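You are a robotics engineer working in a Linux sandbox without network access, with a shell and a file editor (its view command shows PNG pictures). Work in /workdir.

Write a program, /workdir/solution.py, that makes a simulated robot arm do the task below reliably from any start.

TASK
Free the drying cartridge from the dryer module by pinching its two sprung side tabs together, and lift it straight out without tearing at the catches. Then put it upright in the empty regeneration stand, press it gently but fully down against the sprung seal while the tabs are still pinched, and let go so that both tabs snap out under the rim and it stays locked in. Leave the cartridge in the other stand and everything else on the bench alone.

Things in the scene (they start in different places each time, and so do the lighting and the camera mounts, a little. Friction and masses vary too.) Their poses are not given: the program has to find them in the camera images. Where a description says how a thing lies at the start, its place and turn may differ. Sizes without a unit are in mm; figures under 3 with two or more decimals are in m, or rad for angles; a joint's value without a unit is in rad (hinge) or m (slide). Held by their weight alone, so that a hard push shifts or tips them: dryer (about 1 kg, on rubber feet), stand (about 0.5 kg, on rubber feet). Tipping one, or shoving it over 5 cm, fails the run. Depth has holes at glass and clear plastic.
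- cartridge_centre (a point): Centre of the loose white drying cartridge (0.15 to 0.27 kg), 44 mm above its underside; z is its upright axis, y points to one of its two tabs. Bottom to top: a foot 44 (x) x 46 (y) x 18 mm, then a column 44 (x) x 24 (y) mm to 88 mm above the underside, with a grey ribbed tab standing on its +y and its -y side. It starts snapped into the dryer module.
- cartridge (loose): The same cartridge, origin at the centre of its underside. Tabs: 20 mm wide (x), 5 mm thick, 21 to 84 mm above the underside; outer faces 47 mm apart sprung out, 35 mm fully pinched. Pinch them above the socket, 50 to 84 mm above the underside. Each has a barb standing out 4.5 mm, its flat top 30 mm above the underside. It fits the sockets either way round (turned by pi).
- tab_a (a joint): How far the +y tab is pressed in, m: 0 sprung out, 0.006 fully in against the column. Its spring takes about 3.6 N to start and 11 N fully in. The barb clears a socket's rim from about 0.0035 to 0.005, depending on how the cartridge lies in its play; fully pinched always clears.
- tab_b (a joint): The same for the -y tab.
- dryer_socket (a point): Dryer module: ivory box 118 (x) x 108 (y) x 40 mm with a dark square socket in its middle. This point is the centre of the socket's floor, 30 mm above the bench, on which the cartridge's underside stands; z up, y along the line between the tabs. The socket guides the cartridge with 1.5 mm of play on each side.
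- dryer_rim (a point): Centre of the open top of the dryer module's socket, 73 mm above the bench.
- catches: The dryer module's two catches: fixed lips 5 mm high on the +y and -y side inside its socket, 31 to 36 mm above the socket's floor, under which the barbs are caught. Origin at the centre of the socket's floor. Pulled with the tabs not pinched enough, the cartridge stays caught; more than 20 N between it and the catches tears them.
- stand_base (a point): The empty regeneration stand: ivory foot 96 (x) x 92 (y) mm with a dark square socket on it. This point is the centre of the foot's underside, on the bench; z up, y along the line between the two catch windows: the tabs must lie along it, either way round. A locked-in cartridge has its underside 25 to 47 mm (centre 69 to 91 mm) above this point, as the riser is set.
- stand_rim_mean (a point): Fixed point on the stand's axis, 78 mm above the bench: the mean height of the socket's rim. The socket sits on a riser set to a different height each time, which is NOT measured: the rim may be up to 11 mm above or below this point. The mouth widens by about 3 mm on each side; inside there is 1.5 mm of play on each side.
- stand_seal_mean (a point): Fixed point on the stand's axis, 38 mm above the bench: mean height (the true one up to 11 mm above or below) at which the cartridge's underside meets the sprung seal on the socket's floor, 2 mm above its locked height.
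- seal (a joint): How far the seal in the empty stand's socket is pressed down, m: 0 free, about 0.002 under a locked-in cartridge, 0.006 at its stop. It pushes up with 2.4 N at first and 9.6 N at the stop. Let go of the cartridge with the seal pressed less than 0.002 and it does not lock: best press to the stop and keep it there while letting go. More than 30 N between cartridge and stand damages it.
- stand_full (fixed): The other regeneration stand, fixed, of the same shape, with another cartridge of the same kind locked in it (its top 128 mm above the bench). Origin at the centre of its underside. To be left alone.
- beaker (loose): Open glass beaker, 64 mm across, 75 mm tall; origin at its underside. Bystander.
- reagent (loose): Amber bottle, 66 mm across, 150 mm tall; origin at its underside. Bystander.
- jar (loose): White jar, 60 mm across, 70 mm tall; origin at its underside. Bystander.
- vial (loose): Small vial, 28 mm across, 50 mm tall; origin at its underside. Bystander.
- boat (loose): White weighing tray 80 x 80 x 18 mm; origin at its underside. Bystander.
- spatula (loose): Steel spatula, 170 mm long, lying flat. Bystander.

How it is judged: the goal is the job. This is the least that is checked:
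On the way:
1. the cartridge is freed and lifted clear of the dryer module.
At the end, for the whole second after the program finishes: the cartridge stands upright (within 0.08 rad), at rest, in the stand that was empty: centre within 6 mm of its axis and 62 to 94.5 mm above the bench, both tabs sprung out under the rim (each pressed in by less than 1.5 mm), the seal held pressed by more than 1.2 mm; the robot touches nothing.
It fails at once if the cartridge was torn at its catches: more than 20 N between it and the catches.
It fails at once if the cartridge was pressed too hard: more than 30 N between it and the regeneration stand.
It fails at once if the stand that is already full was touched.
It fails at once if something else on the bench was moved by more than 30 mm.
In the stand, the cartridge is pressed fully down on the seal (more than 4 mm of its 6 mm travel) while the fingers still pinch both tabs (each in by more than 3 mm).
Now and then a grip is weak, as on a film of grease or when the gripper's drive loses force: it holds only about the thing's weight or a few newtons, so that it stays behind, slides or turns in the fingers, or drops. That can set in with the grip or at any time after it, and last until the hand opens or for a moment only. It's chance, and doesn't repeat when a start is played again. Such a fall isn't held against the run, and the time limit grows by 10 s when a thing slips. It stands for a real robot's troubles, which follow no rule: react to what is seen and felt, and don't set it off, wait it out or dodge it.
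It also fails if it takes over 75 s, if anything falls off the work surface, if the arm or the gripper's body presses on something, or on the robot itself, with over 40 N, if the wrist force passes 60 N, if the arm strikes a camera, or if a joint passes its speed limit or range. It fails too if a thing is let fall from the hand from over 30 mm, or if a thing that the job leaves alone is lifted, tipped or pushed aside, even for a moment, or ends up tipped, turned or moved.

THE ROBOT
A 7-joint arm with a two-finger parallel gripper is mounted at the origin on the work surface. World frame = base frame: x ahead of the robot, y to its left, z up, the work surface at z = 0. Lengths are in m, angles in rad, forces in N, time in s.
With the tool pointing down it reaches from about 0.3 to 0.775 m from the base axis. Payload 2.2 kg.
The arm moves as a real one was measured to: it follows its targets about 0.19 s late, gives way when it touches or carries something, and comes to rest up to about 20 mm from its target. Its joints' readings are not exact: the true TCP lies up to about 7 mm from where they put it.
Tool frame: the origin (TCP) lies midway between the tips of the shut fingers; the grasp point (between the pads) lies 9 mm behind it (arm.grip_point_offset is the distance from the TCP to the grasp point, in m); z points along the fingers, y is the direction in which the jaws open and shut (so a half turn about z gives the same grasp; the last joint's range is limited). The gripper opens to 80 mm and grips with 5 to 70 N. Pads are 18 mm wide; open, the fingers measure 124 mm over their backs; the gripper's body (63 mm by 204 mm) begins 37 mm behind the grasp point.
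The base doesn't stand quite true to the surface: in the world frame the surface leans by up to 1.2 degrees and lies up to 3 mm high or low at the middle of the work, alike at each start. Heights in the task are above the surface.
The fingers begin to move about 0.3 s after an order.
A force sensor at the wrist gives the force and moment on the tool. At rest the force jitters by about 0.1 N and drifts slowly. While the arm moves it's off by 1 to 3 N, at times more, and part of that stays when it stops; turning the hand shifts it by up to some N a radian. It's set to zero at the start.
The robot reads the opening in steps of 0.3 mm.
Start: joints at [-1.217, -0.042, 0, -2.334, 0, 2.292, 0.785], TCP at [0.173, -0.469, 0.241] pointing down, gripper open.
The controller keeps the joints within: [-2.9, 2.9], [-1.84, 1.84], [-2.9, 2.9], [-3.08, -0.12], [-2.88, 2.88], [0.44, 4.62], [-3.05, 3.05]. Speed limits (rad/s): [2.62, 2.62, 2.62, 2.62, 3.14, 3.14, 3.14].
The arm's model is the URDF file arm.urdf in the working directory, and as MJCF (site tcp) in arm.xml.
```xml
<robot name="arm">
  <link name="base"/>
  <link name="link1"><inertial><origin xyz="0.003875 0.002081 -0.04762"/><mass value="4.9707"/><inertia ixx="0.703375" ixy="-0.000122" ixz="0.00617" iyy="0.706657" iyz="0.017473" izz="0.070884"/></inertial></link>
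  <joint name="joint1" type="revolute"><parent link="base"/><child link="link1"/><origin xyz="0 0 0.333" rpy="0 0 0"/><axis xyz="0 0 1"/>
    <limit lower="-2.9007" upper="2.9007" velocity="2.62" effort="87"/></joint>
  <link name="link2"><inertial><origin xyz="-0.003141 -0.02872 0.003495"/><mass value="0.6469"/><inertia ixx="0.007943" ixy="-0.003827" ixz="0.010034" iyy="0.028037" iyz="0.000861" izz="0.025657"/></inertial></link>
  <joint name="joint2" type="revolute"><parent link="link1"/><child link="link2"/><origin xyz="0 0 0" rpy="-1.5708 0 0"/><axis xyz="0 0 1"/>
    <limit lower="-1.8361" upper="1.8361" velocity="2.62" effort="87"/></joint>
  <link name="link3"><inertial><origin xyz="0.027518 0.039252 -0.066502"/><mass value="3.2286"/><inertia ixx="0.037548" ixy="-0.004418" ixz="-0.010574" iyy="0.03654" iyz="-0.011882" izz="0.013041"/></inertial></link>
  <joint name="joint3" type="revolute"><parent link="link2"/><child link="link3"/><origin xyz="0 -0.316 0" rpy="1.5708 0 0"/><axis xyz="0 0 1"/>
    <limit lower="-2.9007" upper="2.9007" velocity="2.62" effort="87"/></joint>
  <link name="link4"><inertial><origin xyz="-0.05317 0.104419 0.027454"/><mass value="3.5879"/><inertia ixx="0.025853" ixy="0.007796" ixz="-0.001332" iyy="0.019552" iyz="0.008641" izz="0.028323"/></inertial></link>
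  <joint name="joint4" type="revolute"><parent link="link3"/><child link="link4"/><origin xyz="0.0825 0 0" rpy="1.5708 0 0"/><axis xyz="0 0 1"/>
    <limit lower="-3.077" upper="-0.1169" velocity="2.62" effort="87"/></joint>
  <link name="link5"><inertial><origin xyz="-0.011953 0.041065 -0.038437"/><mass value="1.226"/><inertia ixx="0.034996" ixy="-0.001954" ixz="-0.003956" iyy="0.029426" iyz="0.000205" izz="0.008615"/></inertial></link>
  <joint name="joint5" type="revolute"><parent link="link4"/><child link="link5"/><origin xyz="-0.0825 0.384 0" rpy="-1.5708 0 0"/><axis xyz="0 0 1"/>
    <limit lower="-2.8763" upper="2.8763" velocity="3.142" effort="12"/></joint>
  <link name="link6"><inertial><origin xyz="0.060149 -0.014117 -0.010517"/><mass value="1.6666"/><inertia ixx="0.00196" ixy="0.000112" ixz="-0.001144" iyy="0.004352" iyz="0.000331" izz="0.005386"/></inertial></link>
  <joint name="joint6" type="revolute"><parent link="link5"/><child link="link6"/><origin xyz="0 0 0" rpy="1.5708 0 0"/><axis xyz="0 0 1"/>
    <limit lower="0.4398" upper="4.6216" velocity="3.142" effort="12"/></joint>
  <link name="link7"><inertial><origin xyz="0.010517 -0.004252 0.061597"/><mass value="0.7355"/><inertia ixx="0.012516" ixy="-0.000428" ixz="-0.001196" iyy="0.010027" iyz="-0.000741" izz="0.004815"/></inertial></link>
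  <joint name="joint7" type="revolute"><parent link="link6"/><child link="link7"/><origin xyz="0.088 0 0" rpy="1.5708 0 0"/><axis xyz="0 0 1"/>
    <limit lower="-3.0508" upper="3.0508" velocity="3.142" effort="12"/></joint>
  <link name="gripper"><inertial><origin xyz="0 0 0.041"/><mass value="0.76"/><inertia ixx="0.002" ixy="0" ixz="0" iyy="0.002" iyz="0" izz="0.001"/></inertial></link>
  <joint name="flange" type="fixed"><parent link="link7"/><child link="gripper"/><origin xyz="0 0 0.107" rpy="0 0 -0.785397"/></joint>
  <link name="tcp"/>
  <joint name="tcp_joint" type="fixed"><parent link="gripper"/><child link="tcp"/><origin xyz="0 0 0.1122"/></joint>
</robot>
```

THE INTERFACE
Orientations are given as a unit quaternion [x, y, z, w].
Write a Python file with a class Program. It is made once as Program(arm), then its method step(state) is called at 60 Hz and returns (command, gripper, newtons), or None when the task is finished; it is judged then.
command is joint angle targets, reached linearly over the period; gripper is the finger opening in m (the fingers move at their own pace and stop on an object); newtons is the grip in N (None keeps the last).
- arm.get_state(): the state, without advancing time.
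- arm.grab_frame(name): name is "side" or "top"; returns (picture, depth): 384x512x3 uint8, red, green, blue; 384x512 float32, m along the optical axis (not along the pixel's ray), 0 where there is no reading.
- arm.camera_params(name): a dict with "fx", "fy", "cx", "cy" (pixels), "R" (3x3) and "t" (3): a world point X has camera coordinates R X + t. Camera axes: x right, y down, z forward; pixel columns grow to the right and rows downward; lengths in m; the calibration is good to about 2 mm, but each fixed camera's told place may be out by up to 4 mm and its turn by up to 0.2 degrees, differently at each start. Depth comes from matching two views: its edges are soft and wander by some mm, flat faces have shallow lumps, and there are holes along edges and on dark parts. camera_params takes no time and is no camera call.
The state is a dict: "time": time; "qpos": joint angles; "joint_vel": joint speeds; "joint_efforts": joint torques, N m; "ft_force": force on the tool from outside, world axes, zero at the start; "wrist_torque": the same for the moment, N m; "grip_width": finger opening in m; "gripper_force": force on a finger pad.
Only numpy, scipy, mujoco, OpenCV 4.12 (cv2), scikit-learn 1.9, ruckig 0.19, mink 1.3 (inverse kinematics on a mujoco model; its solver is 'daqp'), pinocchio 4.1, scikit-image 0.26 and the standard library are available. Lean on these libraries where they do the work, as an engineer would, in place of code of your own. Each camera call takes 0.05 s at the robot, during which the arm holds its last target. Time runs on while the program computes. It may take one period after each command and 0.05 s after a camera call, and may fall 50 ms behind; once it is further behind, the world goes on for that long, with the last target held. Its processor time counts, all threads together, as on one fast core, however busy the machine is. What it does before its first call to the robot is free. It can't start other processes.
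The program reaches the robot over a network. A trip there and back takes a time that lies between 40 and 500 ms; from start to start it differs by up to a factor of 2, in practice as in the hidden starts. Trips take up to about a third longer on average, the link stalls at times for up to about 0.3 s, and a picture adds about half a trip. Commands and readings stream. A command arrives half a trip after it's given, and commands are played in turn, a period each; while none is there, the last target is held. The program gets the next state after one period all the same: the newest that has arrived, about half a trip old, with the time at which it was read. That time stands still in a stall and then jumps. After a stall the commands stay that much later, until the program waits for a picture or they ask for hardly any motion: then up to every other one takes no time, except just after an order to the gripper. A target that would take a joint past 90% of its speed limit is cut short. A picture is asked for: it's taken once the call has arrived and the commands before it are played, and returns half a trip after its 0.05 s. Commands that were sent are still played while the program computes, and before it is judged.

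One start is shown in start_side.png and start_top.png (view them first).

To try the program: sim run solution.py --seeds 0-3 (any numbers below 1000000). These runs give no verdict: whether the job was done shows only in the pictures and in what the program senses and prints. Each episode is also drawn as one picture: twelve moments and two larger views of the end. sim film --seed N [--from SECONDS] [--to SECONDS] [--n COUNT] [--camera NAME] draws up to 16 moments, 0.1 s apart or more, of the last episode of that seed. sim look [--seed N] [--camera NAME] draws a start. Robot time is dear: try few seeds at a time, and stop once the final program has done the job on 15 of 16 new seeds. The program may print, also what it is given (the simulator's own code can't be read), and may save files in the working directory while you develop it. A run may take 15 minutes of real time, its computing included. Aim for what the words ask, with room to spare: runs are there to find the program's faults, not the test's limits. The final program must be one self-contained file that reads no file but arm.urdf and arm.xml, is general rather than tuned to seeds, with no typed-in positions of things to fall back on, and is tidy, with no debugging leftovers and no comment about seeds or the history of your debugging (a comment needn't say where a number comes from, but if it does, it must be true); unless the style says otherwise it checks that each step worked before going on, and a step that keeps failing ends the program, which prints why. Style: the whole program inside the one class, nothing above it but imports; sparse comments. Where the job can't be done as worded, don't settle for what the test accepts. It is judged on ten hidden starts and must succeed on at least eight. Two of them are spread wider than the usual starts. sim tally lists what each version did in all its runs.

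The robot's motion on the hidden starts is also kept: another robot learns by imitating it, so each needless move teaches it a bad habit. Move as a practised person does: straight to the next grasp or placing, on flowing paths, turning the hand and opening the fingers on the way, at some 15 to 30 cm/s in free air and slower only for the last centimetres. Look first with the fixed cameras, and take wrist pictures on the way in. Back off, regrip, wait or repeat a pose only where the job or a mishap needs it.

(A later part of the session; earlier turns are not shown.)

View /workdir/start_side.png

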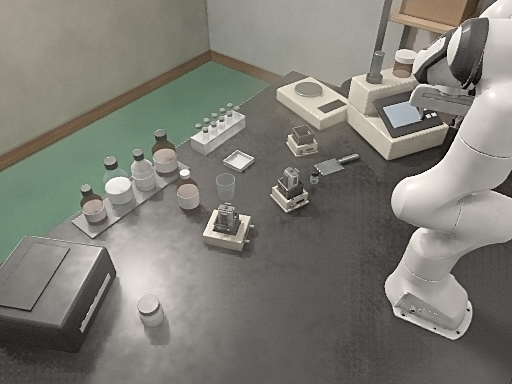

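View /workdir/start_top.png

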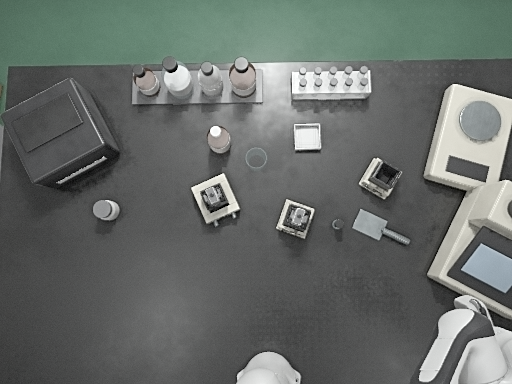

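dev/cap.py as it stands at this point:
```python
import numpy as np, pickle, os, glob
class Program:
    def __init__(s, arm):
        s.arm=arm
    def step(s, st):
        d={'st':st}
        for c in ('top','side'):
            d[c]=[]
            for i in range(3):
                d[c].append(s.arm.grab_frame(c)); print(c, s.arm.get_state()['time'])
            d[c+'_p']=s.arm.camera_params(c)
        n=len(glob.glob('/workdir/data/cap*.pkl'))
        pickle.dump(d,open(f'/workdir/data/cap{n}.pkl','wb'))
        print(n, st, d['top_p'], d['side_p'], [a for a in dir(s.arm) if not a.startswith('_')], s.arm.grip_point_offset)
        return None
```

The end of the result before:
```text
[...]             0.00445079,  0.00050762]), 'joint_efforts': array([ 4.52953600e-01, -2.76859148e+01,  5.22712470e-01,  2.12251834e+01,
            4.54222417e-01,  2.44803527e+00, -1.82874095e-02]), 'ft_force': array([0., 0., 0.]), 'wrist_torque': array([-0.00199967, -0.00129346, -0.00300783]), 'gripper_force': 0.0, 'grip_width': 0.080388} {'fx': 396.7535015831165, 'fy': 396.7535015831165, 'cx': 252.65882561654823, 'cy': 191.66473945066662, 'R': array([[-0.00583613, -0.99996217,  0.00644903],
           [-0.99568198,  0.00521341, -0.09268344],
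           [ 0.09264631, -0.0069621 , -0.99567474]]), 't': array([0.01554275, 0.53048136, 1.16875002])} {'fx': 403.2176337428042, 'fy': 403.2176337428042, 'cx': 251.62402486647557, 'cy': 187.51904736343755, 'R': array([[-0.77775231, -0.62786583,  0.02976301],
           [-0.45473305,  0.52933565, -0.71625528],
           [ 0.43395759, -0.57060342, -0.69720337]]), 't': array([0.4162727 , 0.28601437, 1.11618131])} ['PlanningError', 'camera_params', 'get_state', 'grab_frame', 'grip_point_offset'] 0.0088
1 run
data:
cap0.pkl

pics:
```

```bash
cd /workdir; sim run dev/cap.py --seeds 1-11 | grep -E "^seed|top 0|side 0" | tr '\n' ' '; cat > dev/v.py <<'E'
import pickle,cv2,numpy as np,sys
ims=[]
for n in range(12):
    d=pickle.load(open(f'data/cap{n}.pkl','rb'))
    ims.append(d['top'][0][0][...,::-1])
cv2.imwrite('pics/all.png',np.vstack([np.hstack(ims[i:i+3]) for i in range(0,12,3)]))
E
python dev/v.py; ls pics data
```

View /workdir/pics/all.png

```text
seed 1: ran (2.02 s)     top 0.1083     top 0.2167     top 0.35     side 0.4583     side 0.5833     side 0.7 seed 2: ran (2.32 s)     top 0.125     top 0.3     top 0.475     side 0.6417     side 0.8167     side 0.9833 seed 3: ran (2.02 s)     top 0.1     top 0.2167     top 0.3417     side 0.4583     side 0.5833     side 0.7 seed 4: ran (2.11 s)     top 0.1167     top 0.25     top 0.3833     side 0.5167     side 0.65     side 0.7833 seed 5: ran (2.07 s)     top 0.1     top 0.2333     top 0.3583     side 0.4917     side 0.6167     side 0.75 seed 6: ran (2.02 s)     top 0.1     top 0.2167     top 0.3333     side 0.4583     side 0.5833     side 0.7 seed 7: ran (1.99 s)     top 0.0917     top 0.2083     top 0.325     side 0.4417     side 0.5583     side 0.6667 seed 8: ran (2.27 s)     top 0.1333     top 0.2917     top 0.45     side 0.6083     side 0.7667     side 0.9333 seed 9: ran (2.07 s)     top 0.1     top 0.2333     top 0.3583     side 0.4833     side 0.6083     side 0.725 seed 10: ran (2.16 s)     top 0.1083     top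 0.2583     top 0.4083     side 0.5417     side 0.6917     side 0.825 seed 11: ran (2.09 s)     top 0.1083     top 0.2333     top 0.3667     side 0.5     side 0.6333     side 0.7667 data:
cap0.pkl
cap1.pkl
cap10.pkl
cap11.pkl
cap2.pkl
cap3.pkl
cap4.pkl
cap5.pkl
cap6.pkl
cap7.pkl
cap8.pkl
cap9.pkl

pics:
all.png
```

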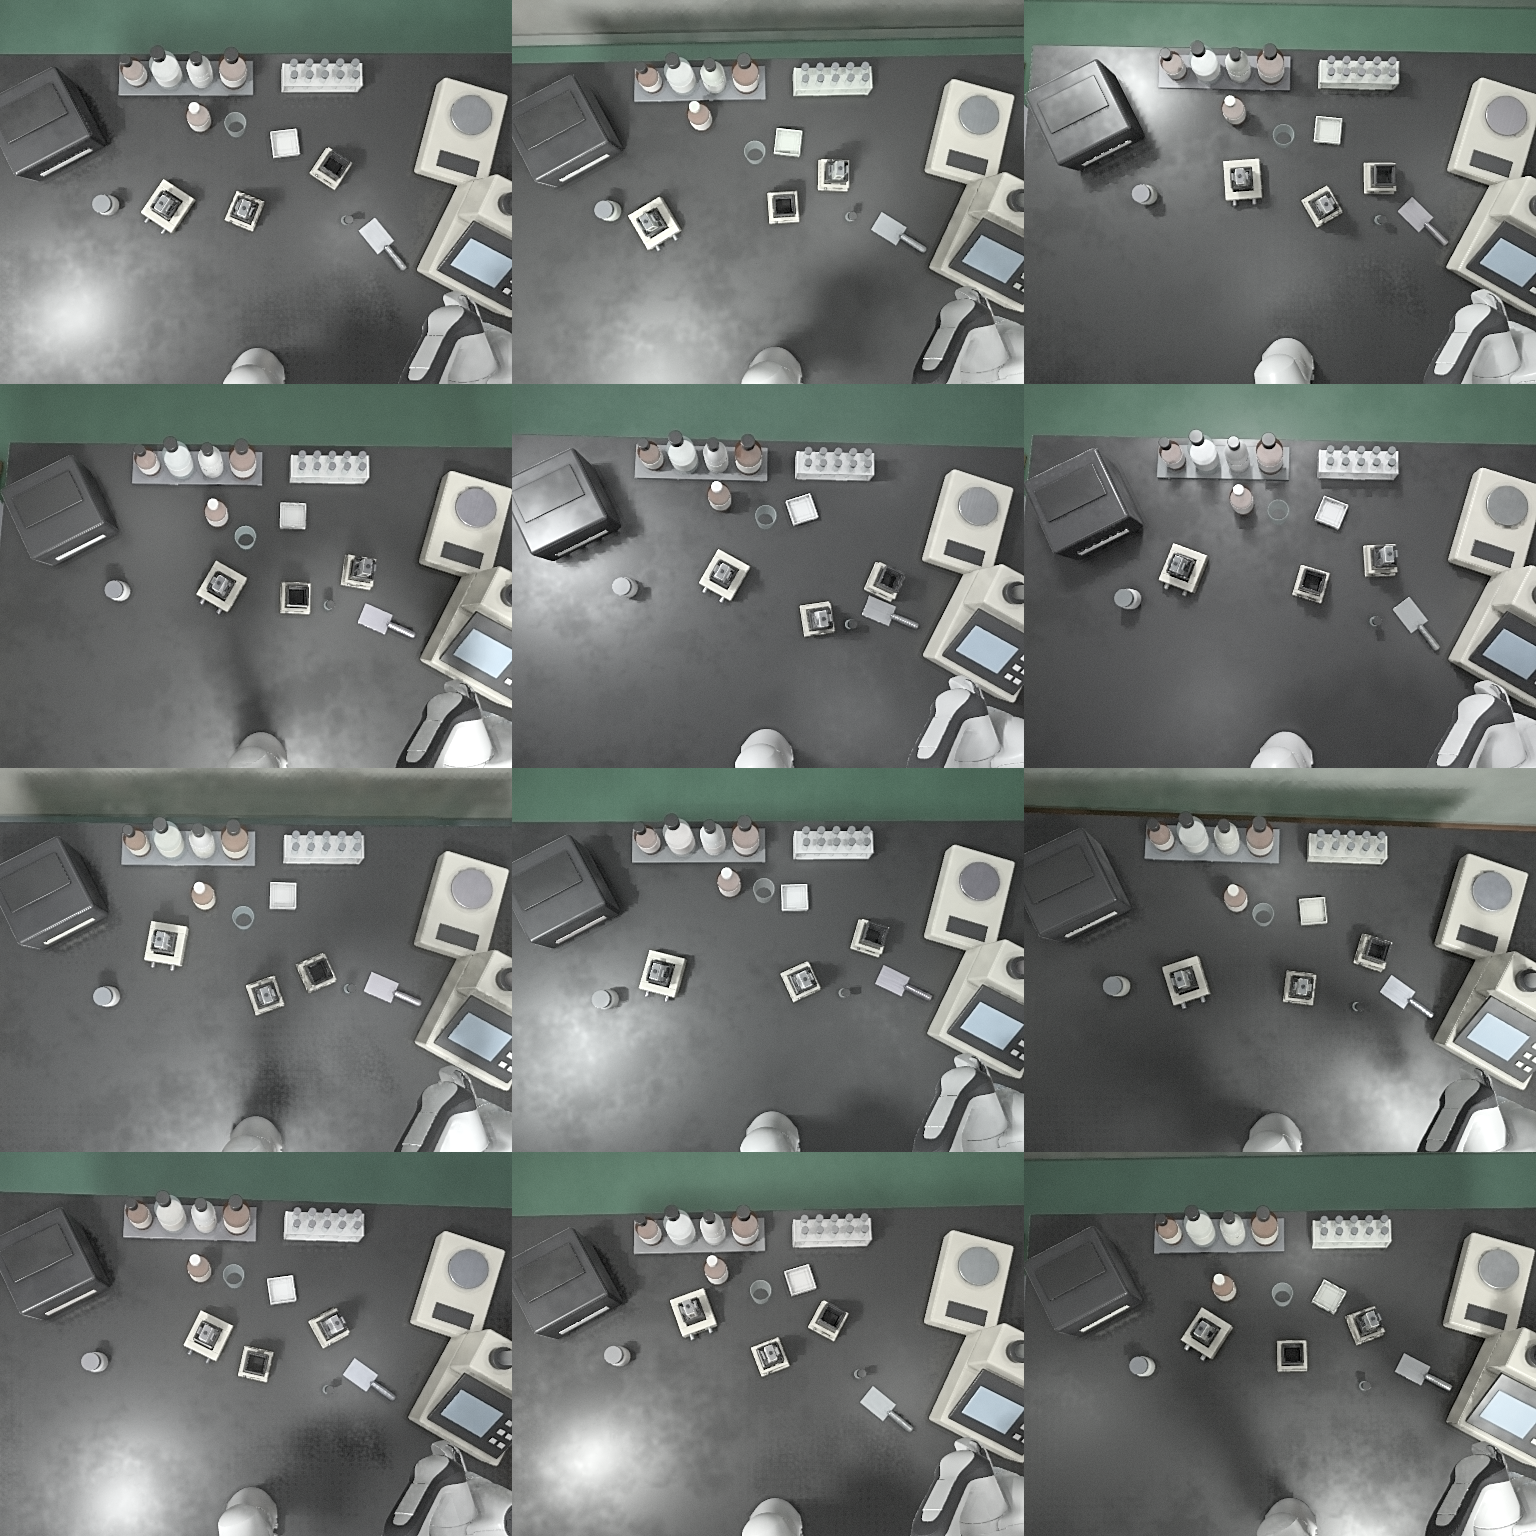

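```bash
cd /workdir; cat > dev/u.py <<'E'
import pickle,cv2,numpy as np
def load(n): return pickle.load(open(f'/workdir/data/cap{n}.pkl','rb'))
def cloud(dep,p):
    v,u=np.mgrid[:384,:512]
    X=np.stack([(u-p['cx'])/p['fx']*dep,(v-p['cy'])/p['fy']*dep,dep],-1)
    return (X-p['t'])@p['R']
def proj(X,p):
    c=np.asarray(X)@p['R'].T+p['t']
    return np.stack([c[...,0]/c[...,2]*p['fx']+p['cx'],c[...,1]/c[...,2]*p['fy']+p['cy']],-1)
E
cat > dev/v.py <<'E'
import sys; sys.path.insert(0,'dev')
from u import *
d=load(0)
print([np.abs(d['top'][0][1]-d['top'][i][1])[(d['top'][0][1]>0)&(d['top'][i][1]>0)].mean() for i in (1,2)],[np.abs(d['top'][0][0].astype(float)-d['top'][i][0]).mean() for i in (1,2)])
W=cloud(d['top'][0][1],d['top_p'])
cs=[W[207,168],W[210,245],W[160,345]]
cs[2]=W[165,322]
print(cs)
rows=[]
for cam in ('top','side'):
    p=d[cam+'_p']; im=np.mean([f[0] for f in d[cam]],0).astype(np.uint8); dep=d[cam][0][1]; W=cloud(dep,p)
    r1=[];r2=[]
    for c in cs:
        u,v=proj([c[0],c[1],.06],p).astype(int)
        r1.append(cv2.resize(im[v-35:v+35,u-35:u+35,::-1],None,fx=7,fy=7,interpolation=cv2.INTER_CUBIC))
        z=cv2.applyColorMap(np.clip((W[...,2]+.01)/.15*255,0,255).astype(np.uint8),cv2.COLORMAP_TURBO); z[dep==0]=0
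        r2.append(cv2.resize(z[v-35:v+35,u-35:u+35],None,fx=7,fy=7,interpolation=cv2.INTER_NEAREST))
    cv2.imwrite(f'pics/z_{cam}.png',np.vstack([np.hstack(r1),np.hstack(r2)]))
E
python dev/v.py
```

View /workdir/pics/z_top.png

View /workdir/pics/z_side.png

```text
[np.float32(0.0039089406), np.float32(0.0038718432)] [np.float64(2.053249782986111), np.float64(2.047331068250868)]
[array([0.48139938, 0.24986652, 0.10392004]), array([0.47060869, 0.03453491, 0.13004697]), array([ 0.60386601, -0.19024397,  0.06659514])]
```

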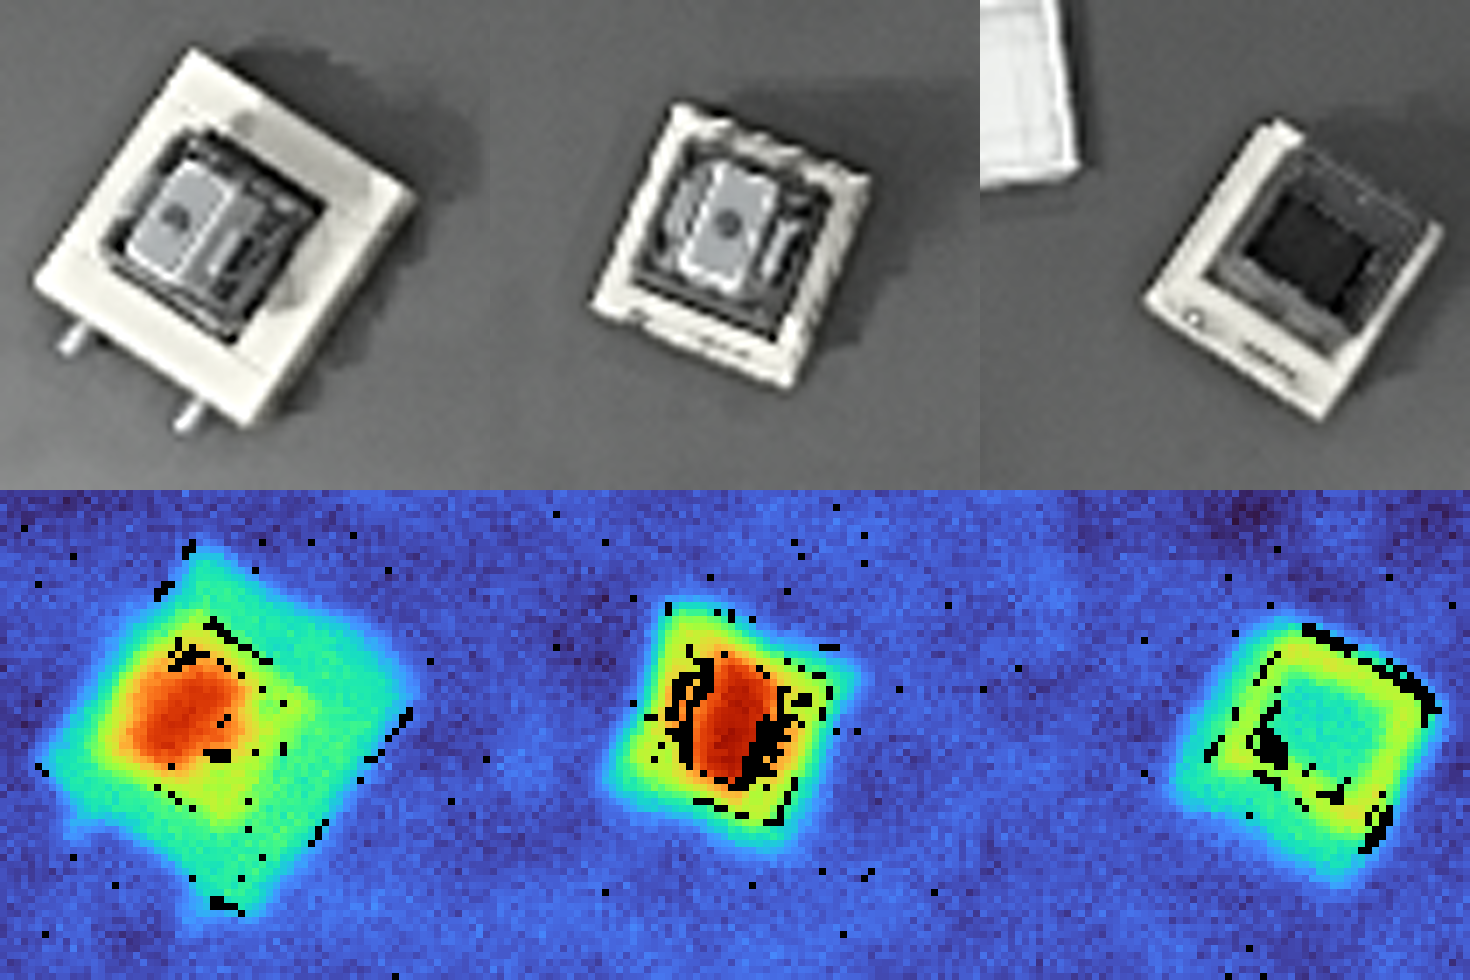

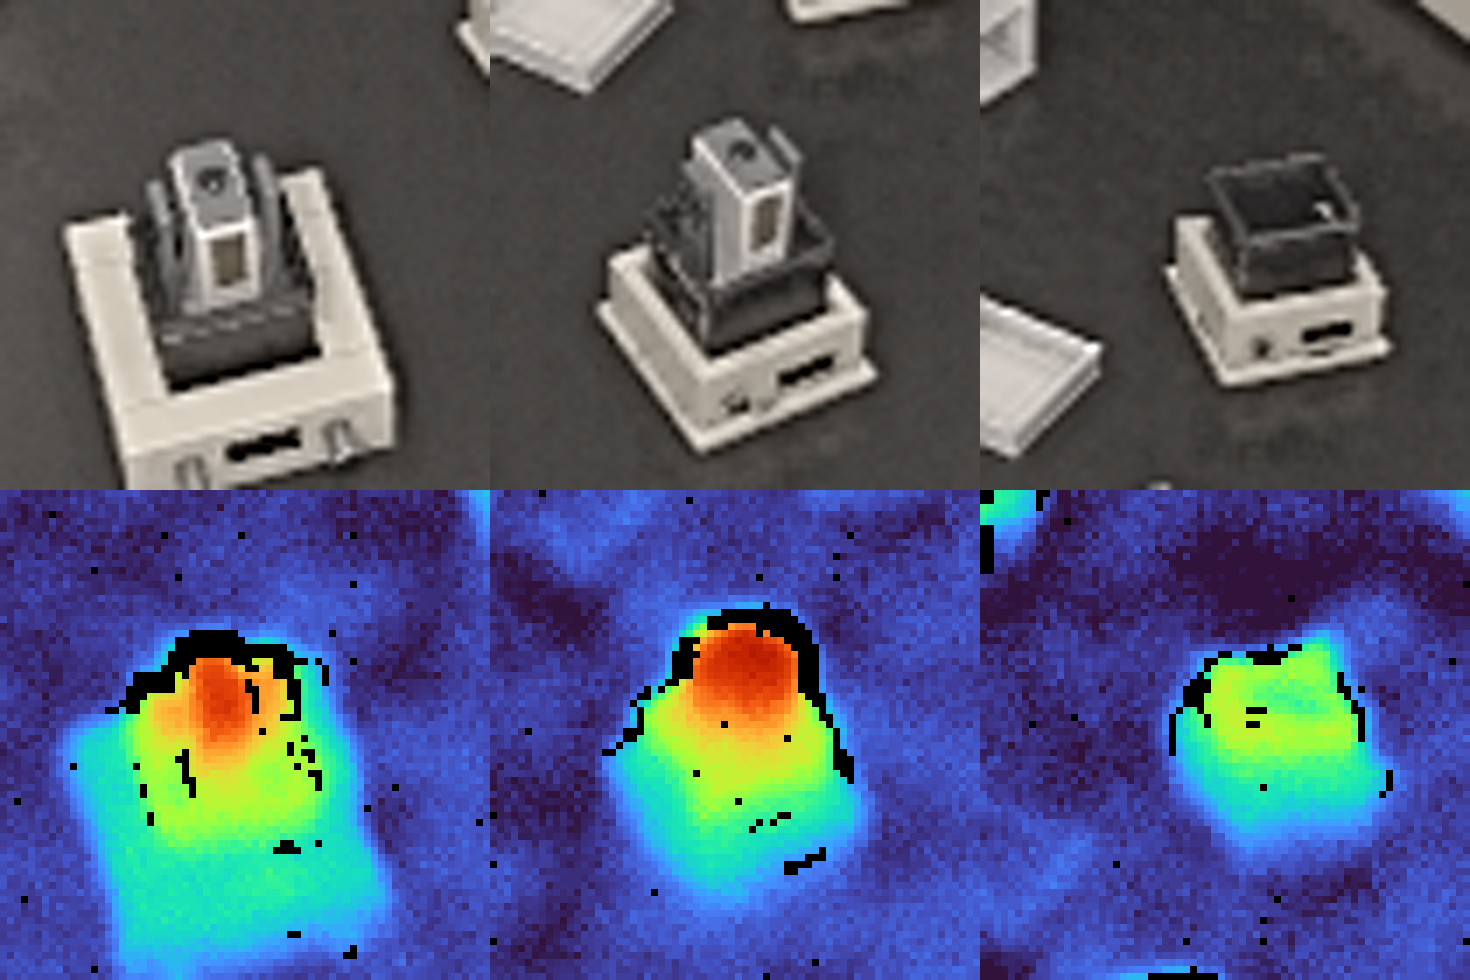

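```bash
cd /workdir; cat > dev/v.py <<'E'
import sys; sys.path.insert(0,'dev')
from u import *
np.set_printoptions(precision=2,suppress=True,linewidth=200)
for n in range(12):
    d=load(n); out=[]
    for cam in ('top','side'):
        p=d[cam+'_p']
        for f in d[cam][:2]:
            W=cloud(f[1],p)[f[1]>0]
            W=W[(W[:,0]>.2)&(W[:,0]<.75)&(abs(W[:,1])<.45)&(abs(W[:,2])<.03)]
            A=np.c_[W[:,0]-.5,W[:,1],np.ones(len(W))]; m=np.ones(len(W),bool)
            for t in (.015,.01,.008,.008):
                c=np.linalg.lstsq(A[m],W[m,2],rcond=None)[0]; m=abs(A@c-W[:,2])<t
            out.append(c*1000)
    print(n,*out,-d['top_p']['t']@d['top_p']['R'],-d['side_p']['t']@d['side_p']['R'], d['top_p']['fx'],d['top_p']['cx'])
ims=[load(n)['side'][0][0][60:300,130:400,::-1] for n in range(12)]
cv2.imwrite('pics/all.png',cv2.resize(np.vstack([np.hstack(ims[i:i+4]) for i in range(0,12,4)]),None,fx=1.8,fy=1.8,interpolation=cv2.INTER_CUBIC))
E
python dev/v.py; sim look --seed 0 --camera side; ls pics
```

View /workdir/pics/all.png

```text
0 [-17.29  -3.04   4.69] [-16.91  -2.91   4.61] [-22.77  -3.     0.89] [-23.2   -2.5    0.64] [0.42 0.02 1.21] [-0.03  0.75  0.97] 396.7535015831165 252.65882561654823
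1 [-20.21  -0.56   4.45] [-20.17  -0.68   4.35] [-19.91  -5.46   0.79] [-19.86  -5.21   0.98] [0.41 0.03 1.24] [-0.03  0.76  0.98] 396.7535015831165 252.65882561654823
2 [-17.8   -6.86   0.46] [-17.29  -6.94   0.47] [-19.88 -10.05   2.14] [-18.37  -9.43   2.16] [0.43 0.03 1.24] [-0.05  0.77  0.97] 396.7535015831165 252.65882561654823
3 [-19.9   -4.66   0.6 ] [-19.19  -4.8    0.74] [-19.69  -1.79  -0.93] [-19.08  -1.64  -0.93] [0.41 0.02 1.24] [-0.01  0.74  1.  ] 396.7535015831165 252.65882561654823
4 [-16.99  -4.85   3.89] [-17.23  -5.74   3.86] [-16.76  -4.27  -0.25] [-15.2   -4.65   0.1 ] [0.42 0.05 1.24] [-0.03  0.76  1.01] 396.7535015831165 252.65882561654823
5 [-14.41  -6.     3.13] [-16.    -5.67   3.06] [-15.94  -5.45   3.65] [-17.68  -6.21   3.63] [0.4  0.02 1.22] [-0.05  0.74  0.99] 396.7535015831165 252.65882561654823
6 [-17.78  -7.36   3.17] [-17.03  -7.79   3.01] [-15.4   -5.98   4.03] [-15.33  -6.66   4.08] [0.44 0.02 1.23] [-0.03  0.75  0.98] 396.7535015831165 252.65882561654823
7 [-19.01  -4.57   0.28] [-18.35  -4.87   0.51] [-17.86  -3.47   4.59] [-16.45  -3.56   4.38] [0.41 0.04 1.23] [-0.05  0.76  0.99] 396.7535015831165 252.65882561654823
8 [-19.33  -3.88  -1.42] [-18.03  -3.81  -1.45] [-21.06  -6.73   9.88] [-19.12  -5.53   9.81] [0.44 0.04 1.23] [-0.01  0.75  1.01] 396.7535015831165 252.65882561654823
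9 [-19.11  -1.88   9.6 ] [-19.68  -2.34   9.82] [-19.9   -2.39  -1.89] [-19.66  -2.27  -1.87] [0.44 0.02 1.24] [-0.01  0.76  1.01] 396.7535015831165 252.65882561654823
10 [-17.64  -4.27   4.44] [-17.48  -4.44   4.47] [-20.4   -2.13  -5.09] [-21.28  -1.74  -5.12] [0.41 0.03 1.24] [-0.02  0.76  0.99] 396.7535015831165 252.65882561654823
11 [-21.66  -5.56   1.46] [-19.9   -5.2    1.67] [-17.98  -4.28  -3.91] [-17.99  -4.04  -4.07] [0.41 0.02 1.25] [-0.02  0.75  1.01] 396.7535015831165 252.65882561654823
picture: /workdir/pics/look_1.png
all.png
look_1.png
z_side.png
z_top.png
```

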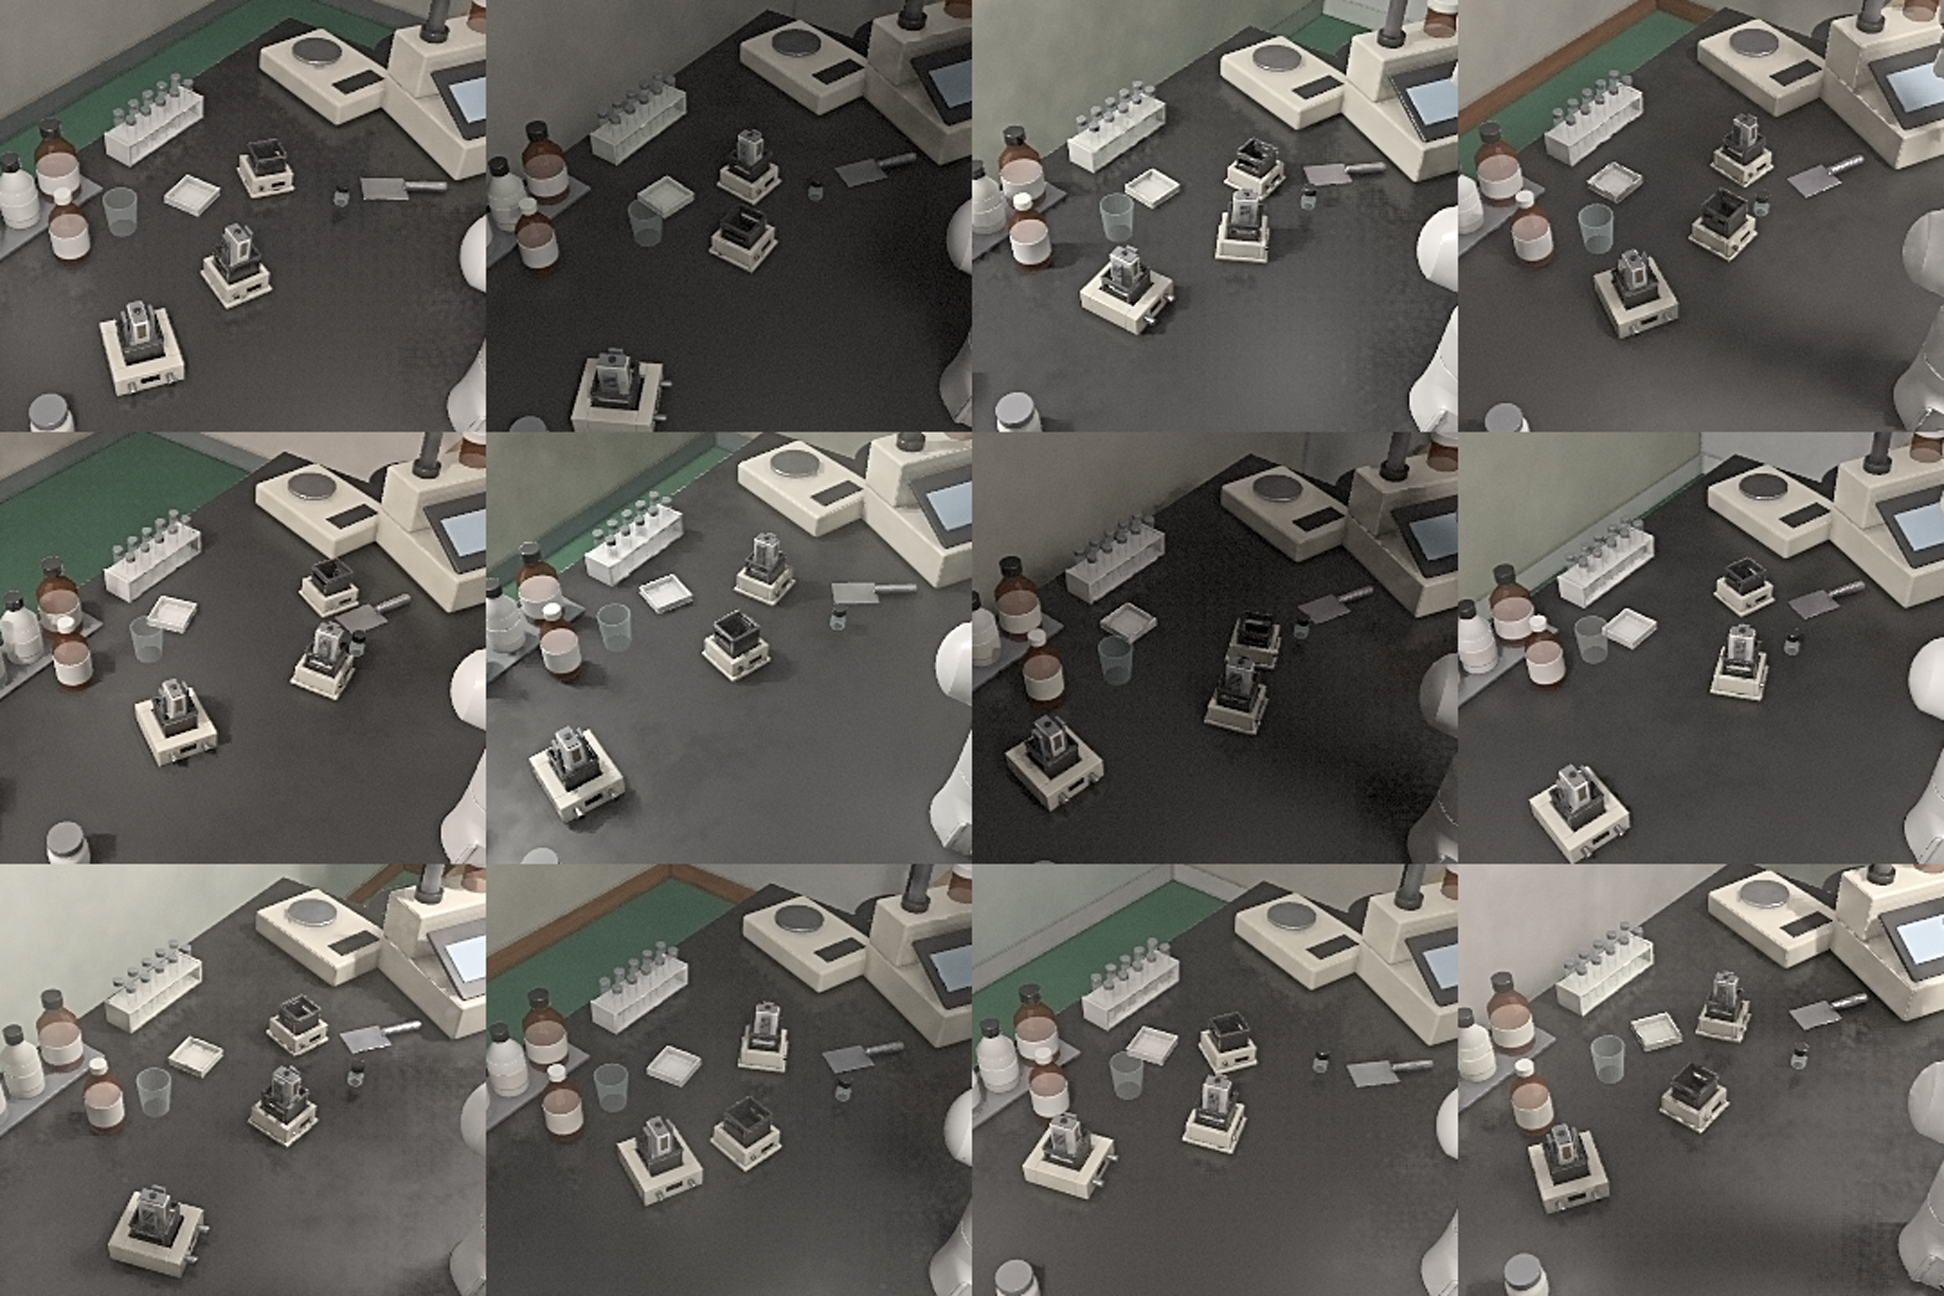

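```bash
cd /workdir; cat >> dev/u.py <<'E'
from scipy import ndimage as ndi
def plane(W):
    W=W[(W[:,0]>.2)&(W[:,0]<.75)&(abs(W[:,1])<.45)&(abs(W[:,2])<.03)]
    A=np.c_[W[:,0],W[:,1],np.ones(len(W))]; m=np.ones(len(W),bool)
    for t in (.015,.01,.008,.008):
        c=np.linalg.lstsq(A[m],W[m,2],rcond=None)[0]; m=abs(A@c-W[:,2])<t
    return c
def blobs(d):
    p=d['top_p']; im,dep=d['top'][0]; W=cloud(dep,p); c=plane(W[dep>0])
    h=W[...,2]-(W[...,0]*c[0]+W[...,1]*c[1]+c[2])
    idx=ndi.distance_transform_edt(dep==0,return_distances=False,return_indices=True)
    h=h[tuple(idx)]; W=W[tuple(idx)]
    lab,n=ndi.label(ndi.binary_opening(h>.024,iterations=2)); out=[]
    for i in range(1,n+1):
        m=lab==i
        if m.sum()<200: continue
        P=W[m][:,:2]; (cx,cy),(a,b),ang=cv2.minAreaRect((P*1000).astype(np.float32))
        if max(a,b)>170: continue
        r=np.hypot(*(P-[cx/1e3,cy/1e3]).T)
        out.append((cx,cy,a,b,(ang+45)%90-45,np.percentile(h[m],97)*1e3,np.median(h[m][r<.012])*1e3,np.median(h[m][(r>.04)&(r<.05)])*1e3))
    return c,np.array(out)
E
cat > dev/v.py <<'E'
import sys; sys.path.insert(0,'dev')
from u import *
np.set_printoptions(precision=1,suppress=True,linewidth=200)
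T=[];S=[]
for n in range(12):
    d=load(n); c,b=blobs(d); print(n); print(b)
    e=[x for x in b if x[6]<x[5]-15 and x[5]<100][0]
    for cam,L in (('top',T),('side',S)):
        im=np.mean([f[0] for f in d[cam]],0); u,v=proj([e[0]/1e3,e[1]/1e3,.04],d[cam+'_p']).astype(int)
        cr=im[v-28:v+28,u-28:u+28,::-1]; cr=(255*(cr/cr.max())**.75).astype(np.uint8)
        L.append(cv2.resize(cr,None,fx=6,fy=6,interpolation=cv2.INTER_CUBIC))
cv2.imwrite('pics/all.png',np.vstack([np.hstack(T[:6]),np.hstack(S[:6]),np.hstack(T[6:]),np.hstack(S[6:])]))
E
python dev/v.py 2>&1 | grep -v -i -e warn -e ret
```

View /workdir/pics/all.png

```text
0
[[ 903.9  284.1  122.2   79.3   39.2  182.2  168.6   60.2]
 [ 903.5   83.7  115.7   71.8   40.1  171.2  166.1   64.8]
 [ 897.1  178.3   90.2   81.9   -0.5  152.2  150.4   67.8]
 [ 904.8  378.8   92.4   63.9   33.   138.8  131.4   47.7]
 [ 758.6  184.9   92.    59.5  -44.9  149.2  136.5   52.7]
 [ 608.  -228.3   91.5   94.8  -30.5   70.4   38.1   39.6]
 [ 491.3  265.2  117.   127.2  -37.1  113.6  114.6   43.7]
 [ 478.    39.2   84.5   91.5  -21.4  123.3  121.8   39.3]
 [ 497.   455.6   72.3   58.9  -12.8   72.4   70.2    nan]]
1
[[ 894.9   73.7   77.7  106.5   -9.8  172.9  171.    64.3]
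 [ 880.7  268.8   67.    81.1  -23.1  180.   164.8   36.1]
 [ 898.9  183.7  100.8   87.6    6.2  150.2  138.2   64.4]
 [ 896.3  394.2  111.    64.5  -33.7  139.   121.6   48.4]
 [ 774.7  231.2  103.5   60.    35.8  147.5  132.9   53.2]
 [ 582.7 -186.9   96.1   92.3    2.3  122.3  120.7   39. ]
 [ 484.2  -30.1   95.4   89.     1.9   63.2   38.9   39.1]
 [ 440.8  360.8  129.3  113.9   28.   113.7  114.3   41.7]
 [ 479.9  504.5   55.3   65.6   10.4   71.9   69.6    nan]]
2
[[ 900.8  284.4  113.1   71.2  -43.2  180.4  166.4   61.4]
 [ 881.5   70.5   72.3   76.8  -32.   170.2  165.8   33.8]
 [ 897.9  388.5   99.1   57.6  -24.3  140.7  123.8   45.6]
 [ 902.7  172.6   97.4   89.    23.3  151.2  147.8   53.4]
 [ 767.2  188.3  101.6   57.7   38.7  152.9  134.6   51.5]
 [ 547.1  146.5  124.3  114.5    1.5  114.8  115.    46.7]
 [ 559.  -278.5   92.5   93.4    6.3   72.8   41.    35.1]
 [ 495.3  450.2   75.5   56.2  -25.    72.2   70.     nan]
 [ 470.3  -97.9   91.7   90.5   29.9  120.7  117.5   35.4]]
3
[[ 884.8  262.1   72.3   78.6   -5.6  182.1  175.3   33.3]
 [ 885.2   78.1   97.3   72.4  -30.   169.3  167.2   53.1]
 [ 895.6  172.9   93.5   84.8    3.4  150.   146.3   49.1]
 [ 884.8  382.5   90.9   61.5  -12.3  141.9  122.2   39.9]
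 [ 738.   142.2   56.6   92.1   -8.8  148.4  143.7   45.2]
 [ 553.9 -297.9   87.7   98.6  -16.   126.4  124.4   40.7]
 [ 498.8  130.2  112.4  120.5  -30.8  112.9  113.1   40.6]
 [ 486.3  456.6   55.5   69.3   21.7   72.1   68.8    nan]
 [ 472.8  -98.3   85.9   97.5   -0.8   73.5   46.    35.9]]
4
[[ 902.8  289.2  121.1   75.9  -24.1  184.4  169.7   69. ]
 [ 887.3   67.5   63.3   73.7  -30.7  170.9  158.4   24.3]
 [ 905.7  173.2   89.6   87.2   12.8  150.8  139.7   55.9]
 [ 910.9  377.3  104.6   63.    18.2  140.7  123.6   48.8]
 [ 779.8  165.5   93.4   60.    36.4  150.3  138.3   49.5]
 [ 534.5  143.2  120.9  123.1  -32.3  114.8  114.9   45.4]
 [ 522.3 -364.3  100.7   89.3  -20.8   70.7   40.9   38.6]
 [ 489.1  438.2   53.1   62.6   24.8   74.2   71.6    nan]
 [ 404.5 -151.6   92.9   91.2    9.   124.1  120.4   40.6]]
5
[[ 883.3  290.6  118.2   61.6  -28.2  181.4  167.7   75. ]
 [ 878.4   66.3   66.3   65.3   35.8  172.8  165.6  124.7]
 [ 902.9  175.1   98.9   82.4   24.7  150.   139.4   63. ]
 [ 899.8  392.5  107.8   57.   -29.6  139.   104.6   46.7]
 [ 757.   157.7   99.    66.    43.5  149.7  140.5   51.4]
 [ 588.4 -275.4   95.1   95.2    5.3  124.1  123.2   42.3]
 [ 543.6  320.7  116.7  122.8  -18.5  115.4  115.4   41. ]
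 [ 507.6  -68.4   91.5   88.   -16.    73.3   45.6   37.9]
 [ 444.9  489.1   69.4   54.9   -7.1   73.8   71.7    nan]]
6
[[ 881.3  265.1   69.5   89.    32.3  180.8  168.7   32.5]
 [ 896.2   70.1   87.7   98.6   -0.8  171.9  169.6   59.1]
 [ 901.8  174.4   97.4   85.4   10.2  149.8  145.7   53.3]
 [ 898.1  384.2  105.8   59.5  -39.5  139.3  126.6   50.1]
 [ 731.6  156.9   53.9   85.7   -1.6  151.   148.4   43. ]
 [ 582.9  275.4  114.1  125.2   -7.1  115.5  113.8   42.3]
 [ 496.1 -182.    86.8   91.5   23.8   61.    33.4   35.2]
 [ 426.9  -28.2   95.2   91.4   24.   122.5  119.5   45. ]
 [ 422.9  454.3   79.9   61.1  -25.9   75.2   71.1   27.9]]
7
[[ 895.4  282.2  117.8   76.8  -28.7  179.6  170.5   71.5]
 [ 903.3   81.1  107.2   84.1   40.2  169.9  152.4   55.6]
 [ 903.   172.   102.    85.5   24.7  151.1  142.8   62.1]
 [ 894.1  386.5  102.1   63.6  -13.6  141.4  127.4   47.8]
 [ 765.9  122.4   91.3   65.4    3.   152.7  132.8   44.9]
 [ 588.  -311.6   95.2   97.3  -17.2   68.    38.4   38.8]
 [ 480.8  329.7  117.2  125.5  -12.7  115.5  115.6   41.5]
 [ 452.5  -92.6   92.    92.    27.7  122.9  121.7   35.2]
 [ 413.7  500.2   66.3   67.2   39.5   73.    68.3   41.4]]
8
[[ 908.5  262.7   84.9  109.6  -13.7  183.7  176.8   73.8]
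 [ 887.4   68.9   72.7   74.    37.   172.8  169.9   25.4]
 [ 908.8  373.8  106.7   59.5   28.   142.5  131.3   53.8]
 [ 907.1  177.1   90.6   97.3   -5.7  151.1  143.6   67.7]
 [ 718.5  135.7   88.6   61.5    8.   154.3  149.3   43.4]
 [ 557.5 -293.3   99.9   99.5  -21.8   70.5   41.9   38.9]
 [ 458.4  279.2  125.3  117.3   20.6  115.3  116.    40.3]
 [ 446.7  -68.4   91.2   99.7   -7.9  124.4  121.4   39.7]
 [ 438.3  489.7   76.6   58.4  -20.1   72.6   69.4   33.3]]
9
[[ 885.3  261.5   77.6   72.8  -43.   179.4  178.9   32.9]
 [ 891.4   83.8  112.    66.9   39.9  171.3  167.1   60.9]
 [ 903.6  375.7  102.9   64.8   25.2  142.1  133.7   50.9]
 [ 901.3  167.6   91.3   86.3   36.3  150.   140.5   64.4]
 [ 743.6  180.1   92.4   61.4    2.5  149.1  134.7   46.1]
 [ 566.9 -229.6   86.9   91.9   31.7  123.7  123.2   37.8]
 [ 527.4  146.1  115.1  120.3  -25.   113.4  114.7   41.8]
 [ 448.3   -3.9   87.6   90.1  -10.8   69.8   44.    40.7]
 [ 440.1  494.7   75.8   56.3  -10.3   72.5   69.1    nan]]
10
[[ 883.1  272.7   86.6   60.9   -8.   180.   170.9   32.7]
 [ 884.8   67.4   75.    69.4  -39.3  173.8  163.2  125.6]
 [ 903.6  181.4   94.8   86.6   -7.6  150.7  138.8   64.7]
 [ 900.6  388.7  111.9   56.4  -27.7  141.1  107.2   53. ]
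 [ 773.6  171.1   97.6   62.3   35.6  148.5  134.    53.9]
 [ 638.4  240.3  132.7  111.7   15.7  114.2  114.    43.6]
 [ 607.9 -185.6   90.8  101.7  -33.7   70.2   41.1   40.2]
 [ 500.9    2.7   83.5   89.1   25.   121.5  118.    33.5]
 [ 517.3  472.7   70.4   48.6   44.3   74.3   70.7   25.9]]
11
[[ 890.8   78.2   90.1   81.3  -19.7  174.5  173.5   55.3]
 [ 890.3  284.1  109.1   79.5  -14.1  181.1  171.9   69.8]
 [ 890.5  392.4  114.2   57.8  -30.8  141.1  103.5   51.8]
 [ 892.1  178.3   93.    80.5  -14.7  144.6  136.1   63.7]
 [ 713.2  196.8   89.1   60.7   17.   148.   139.9   50.1]
 [ 590.6 -245.5   85.2   98.1   19.1  125.5  121.5   38. ]
 [ 564.8  253.4  120.8  122.8  -30.9  115.4  115.    43.6]
 [ 495.8   -9.3   91.8   92.9   -1.2   66.3   43.4   39. ]
 [ 468.2  455.7   72.6   53.2  -16.3   71.3   65.2    nan]]
```

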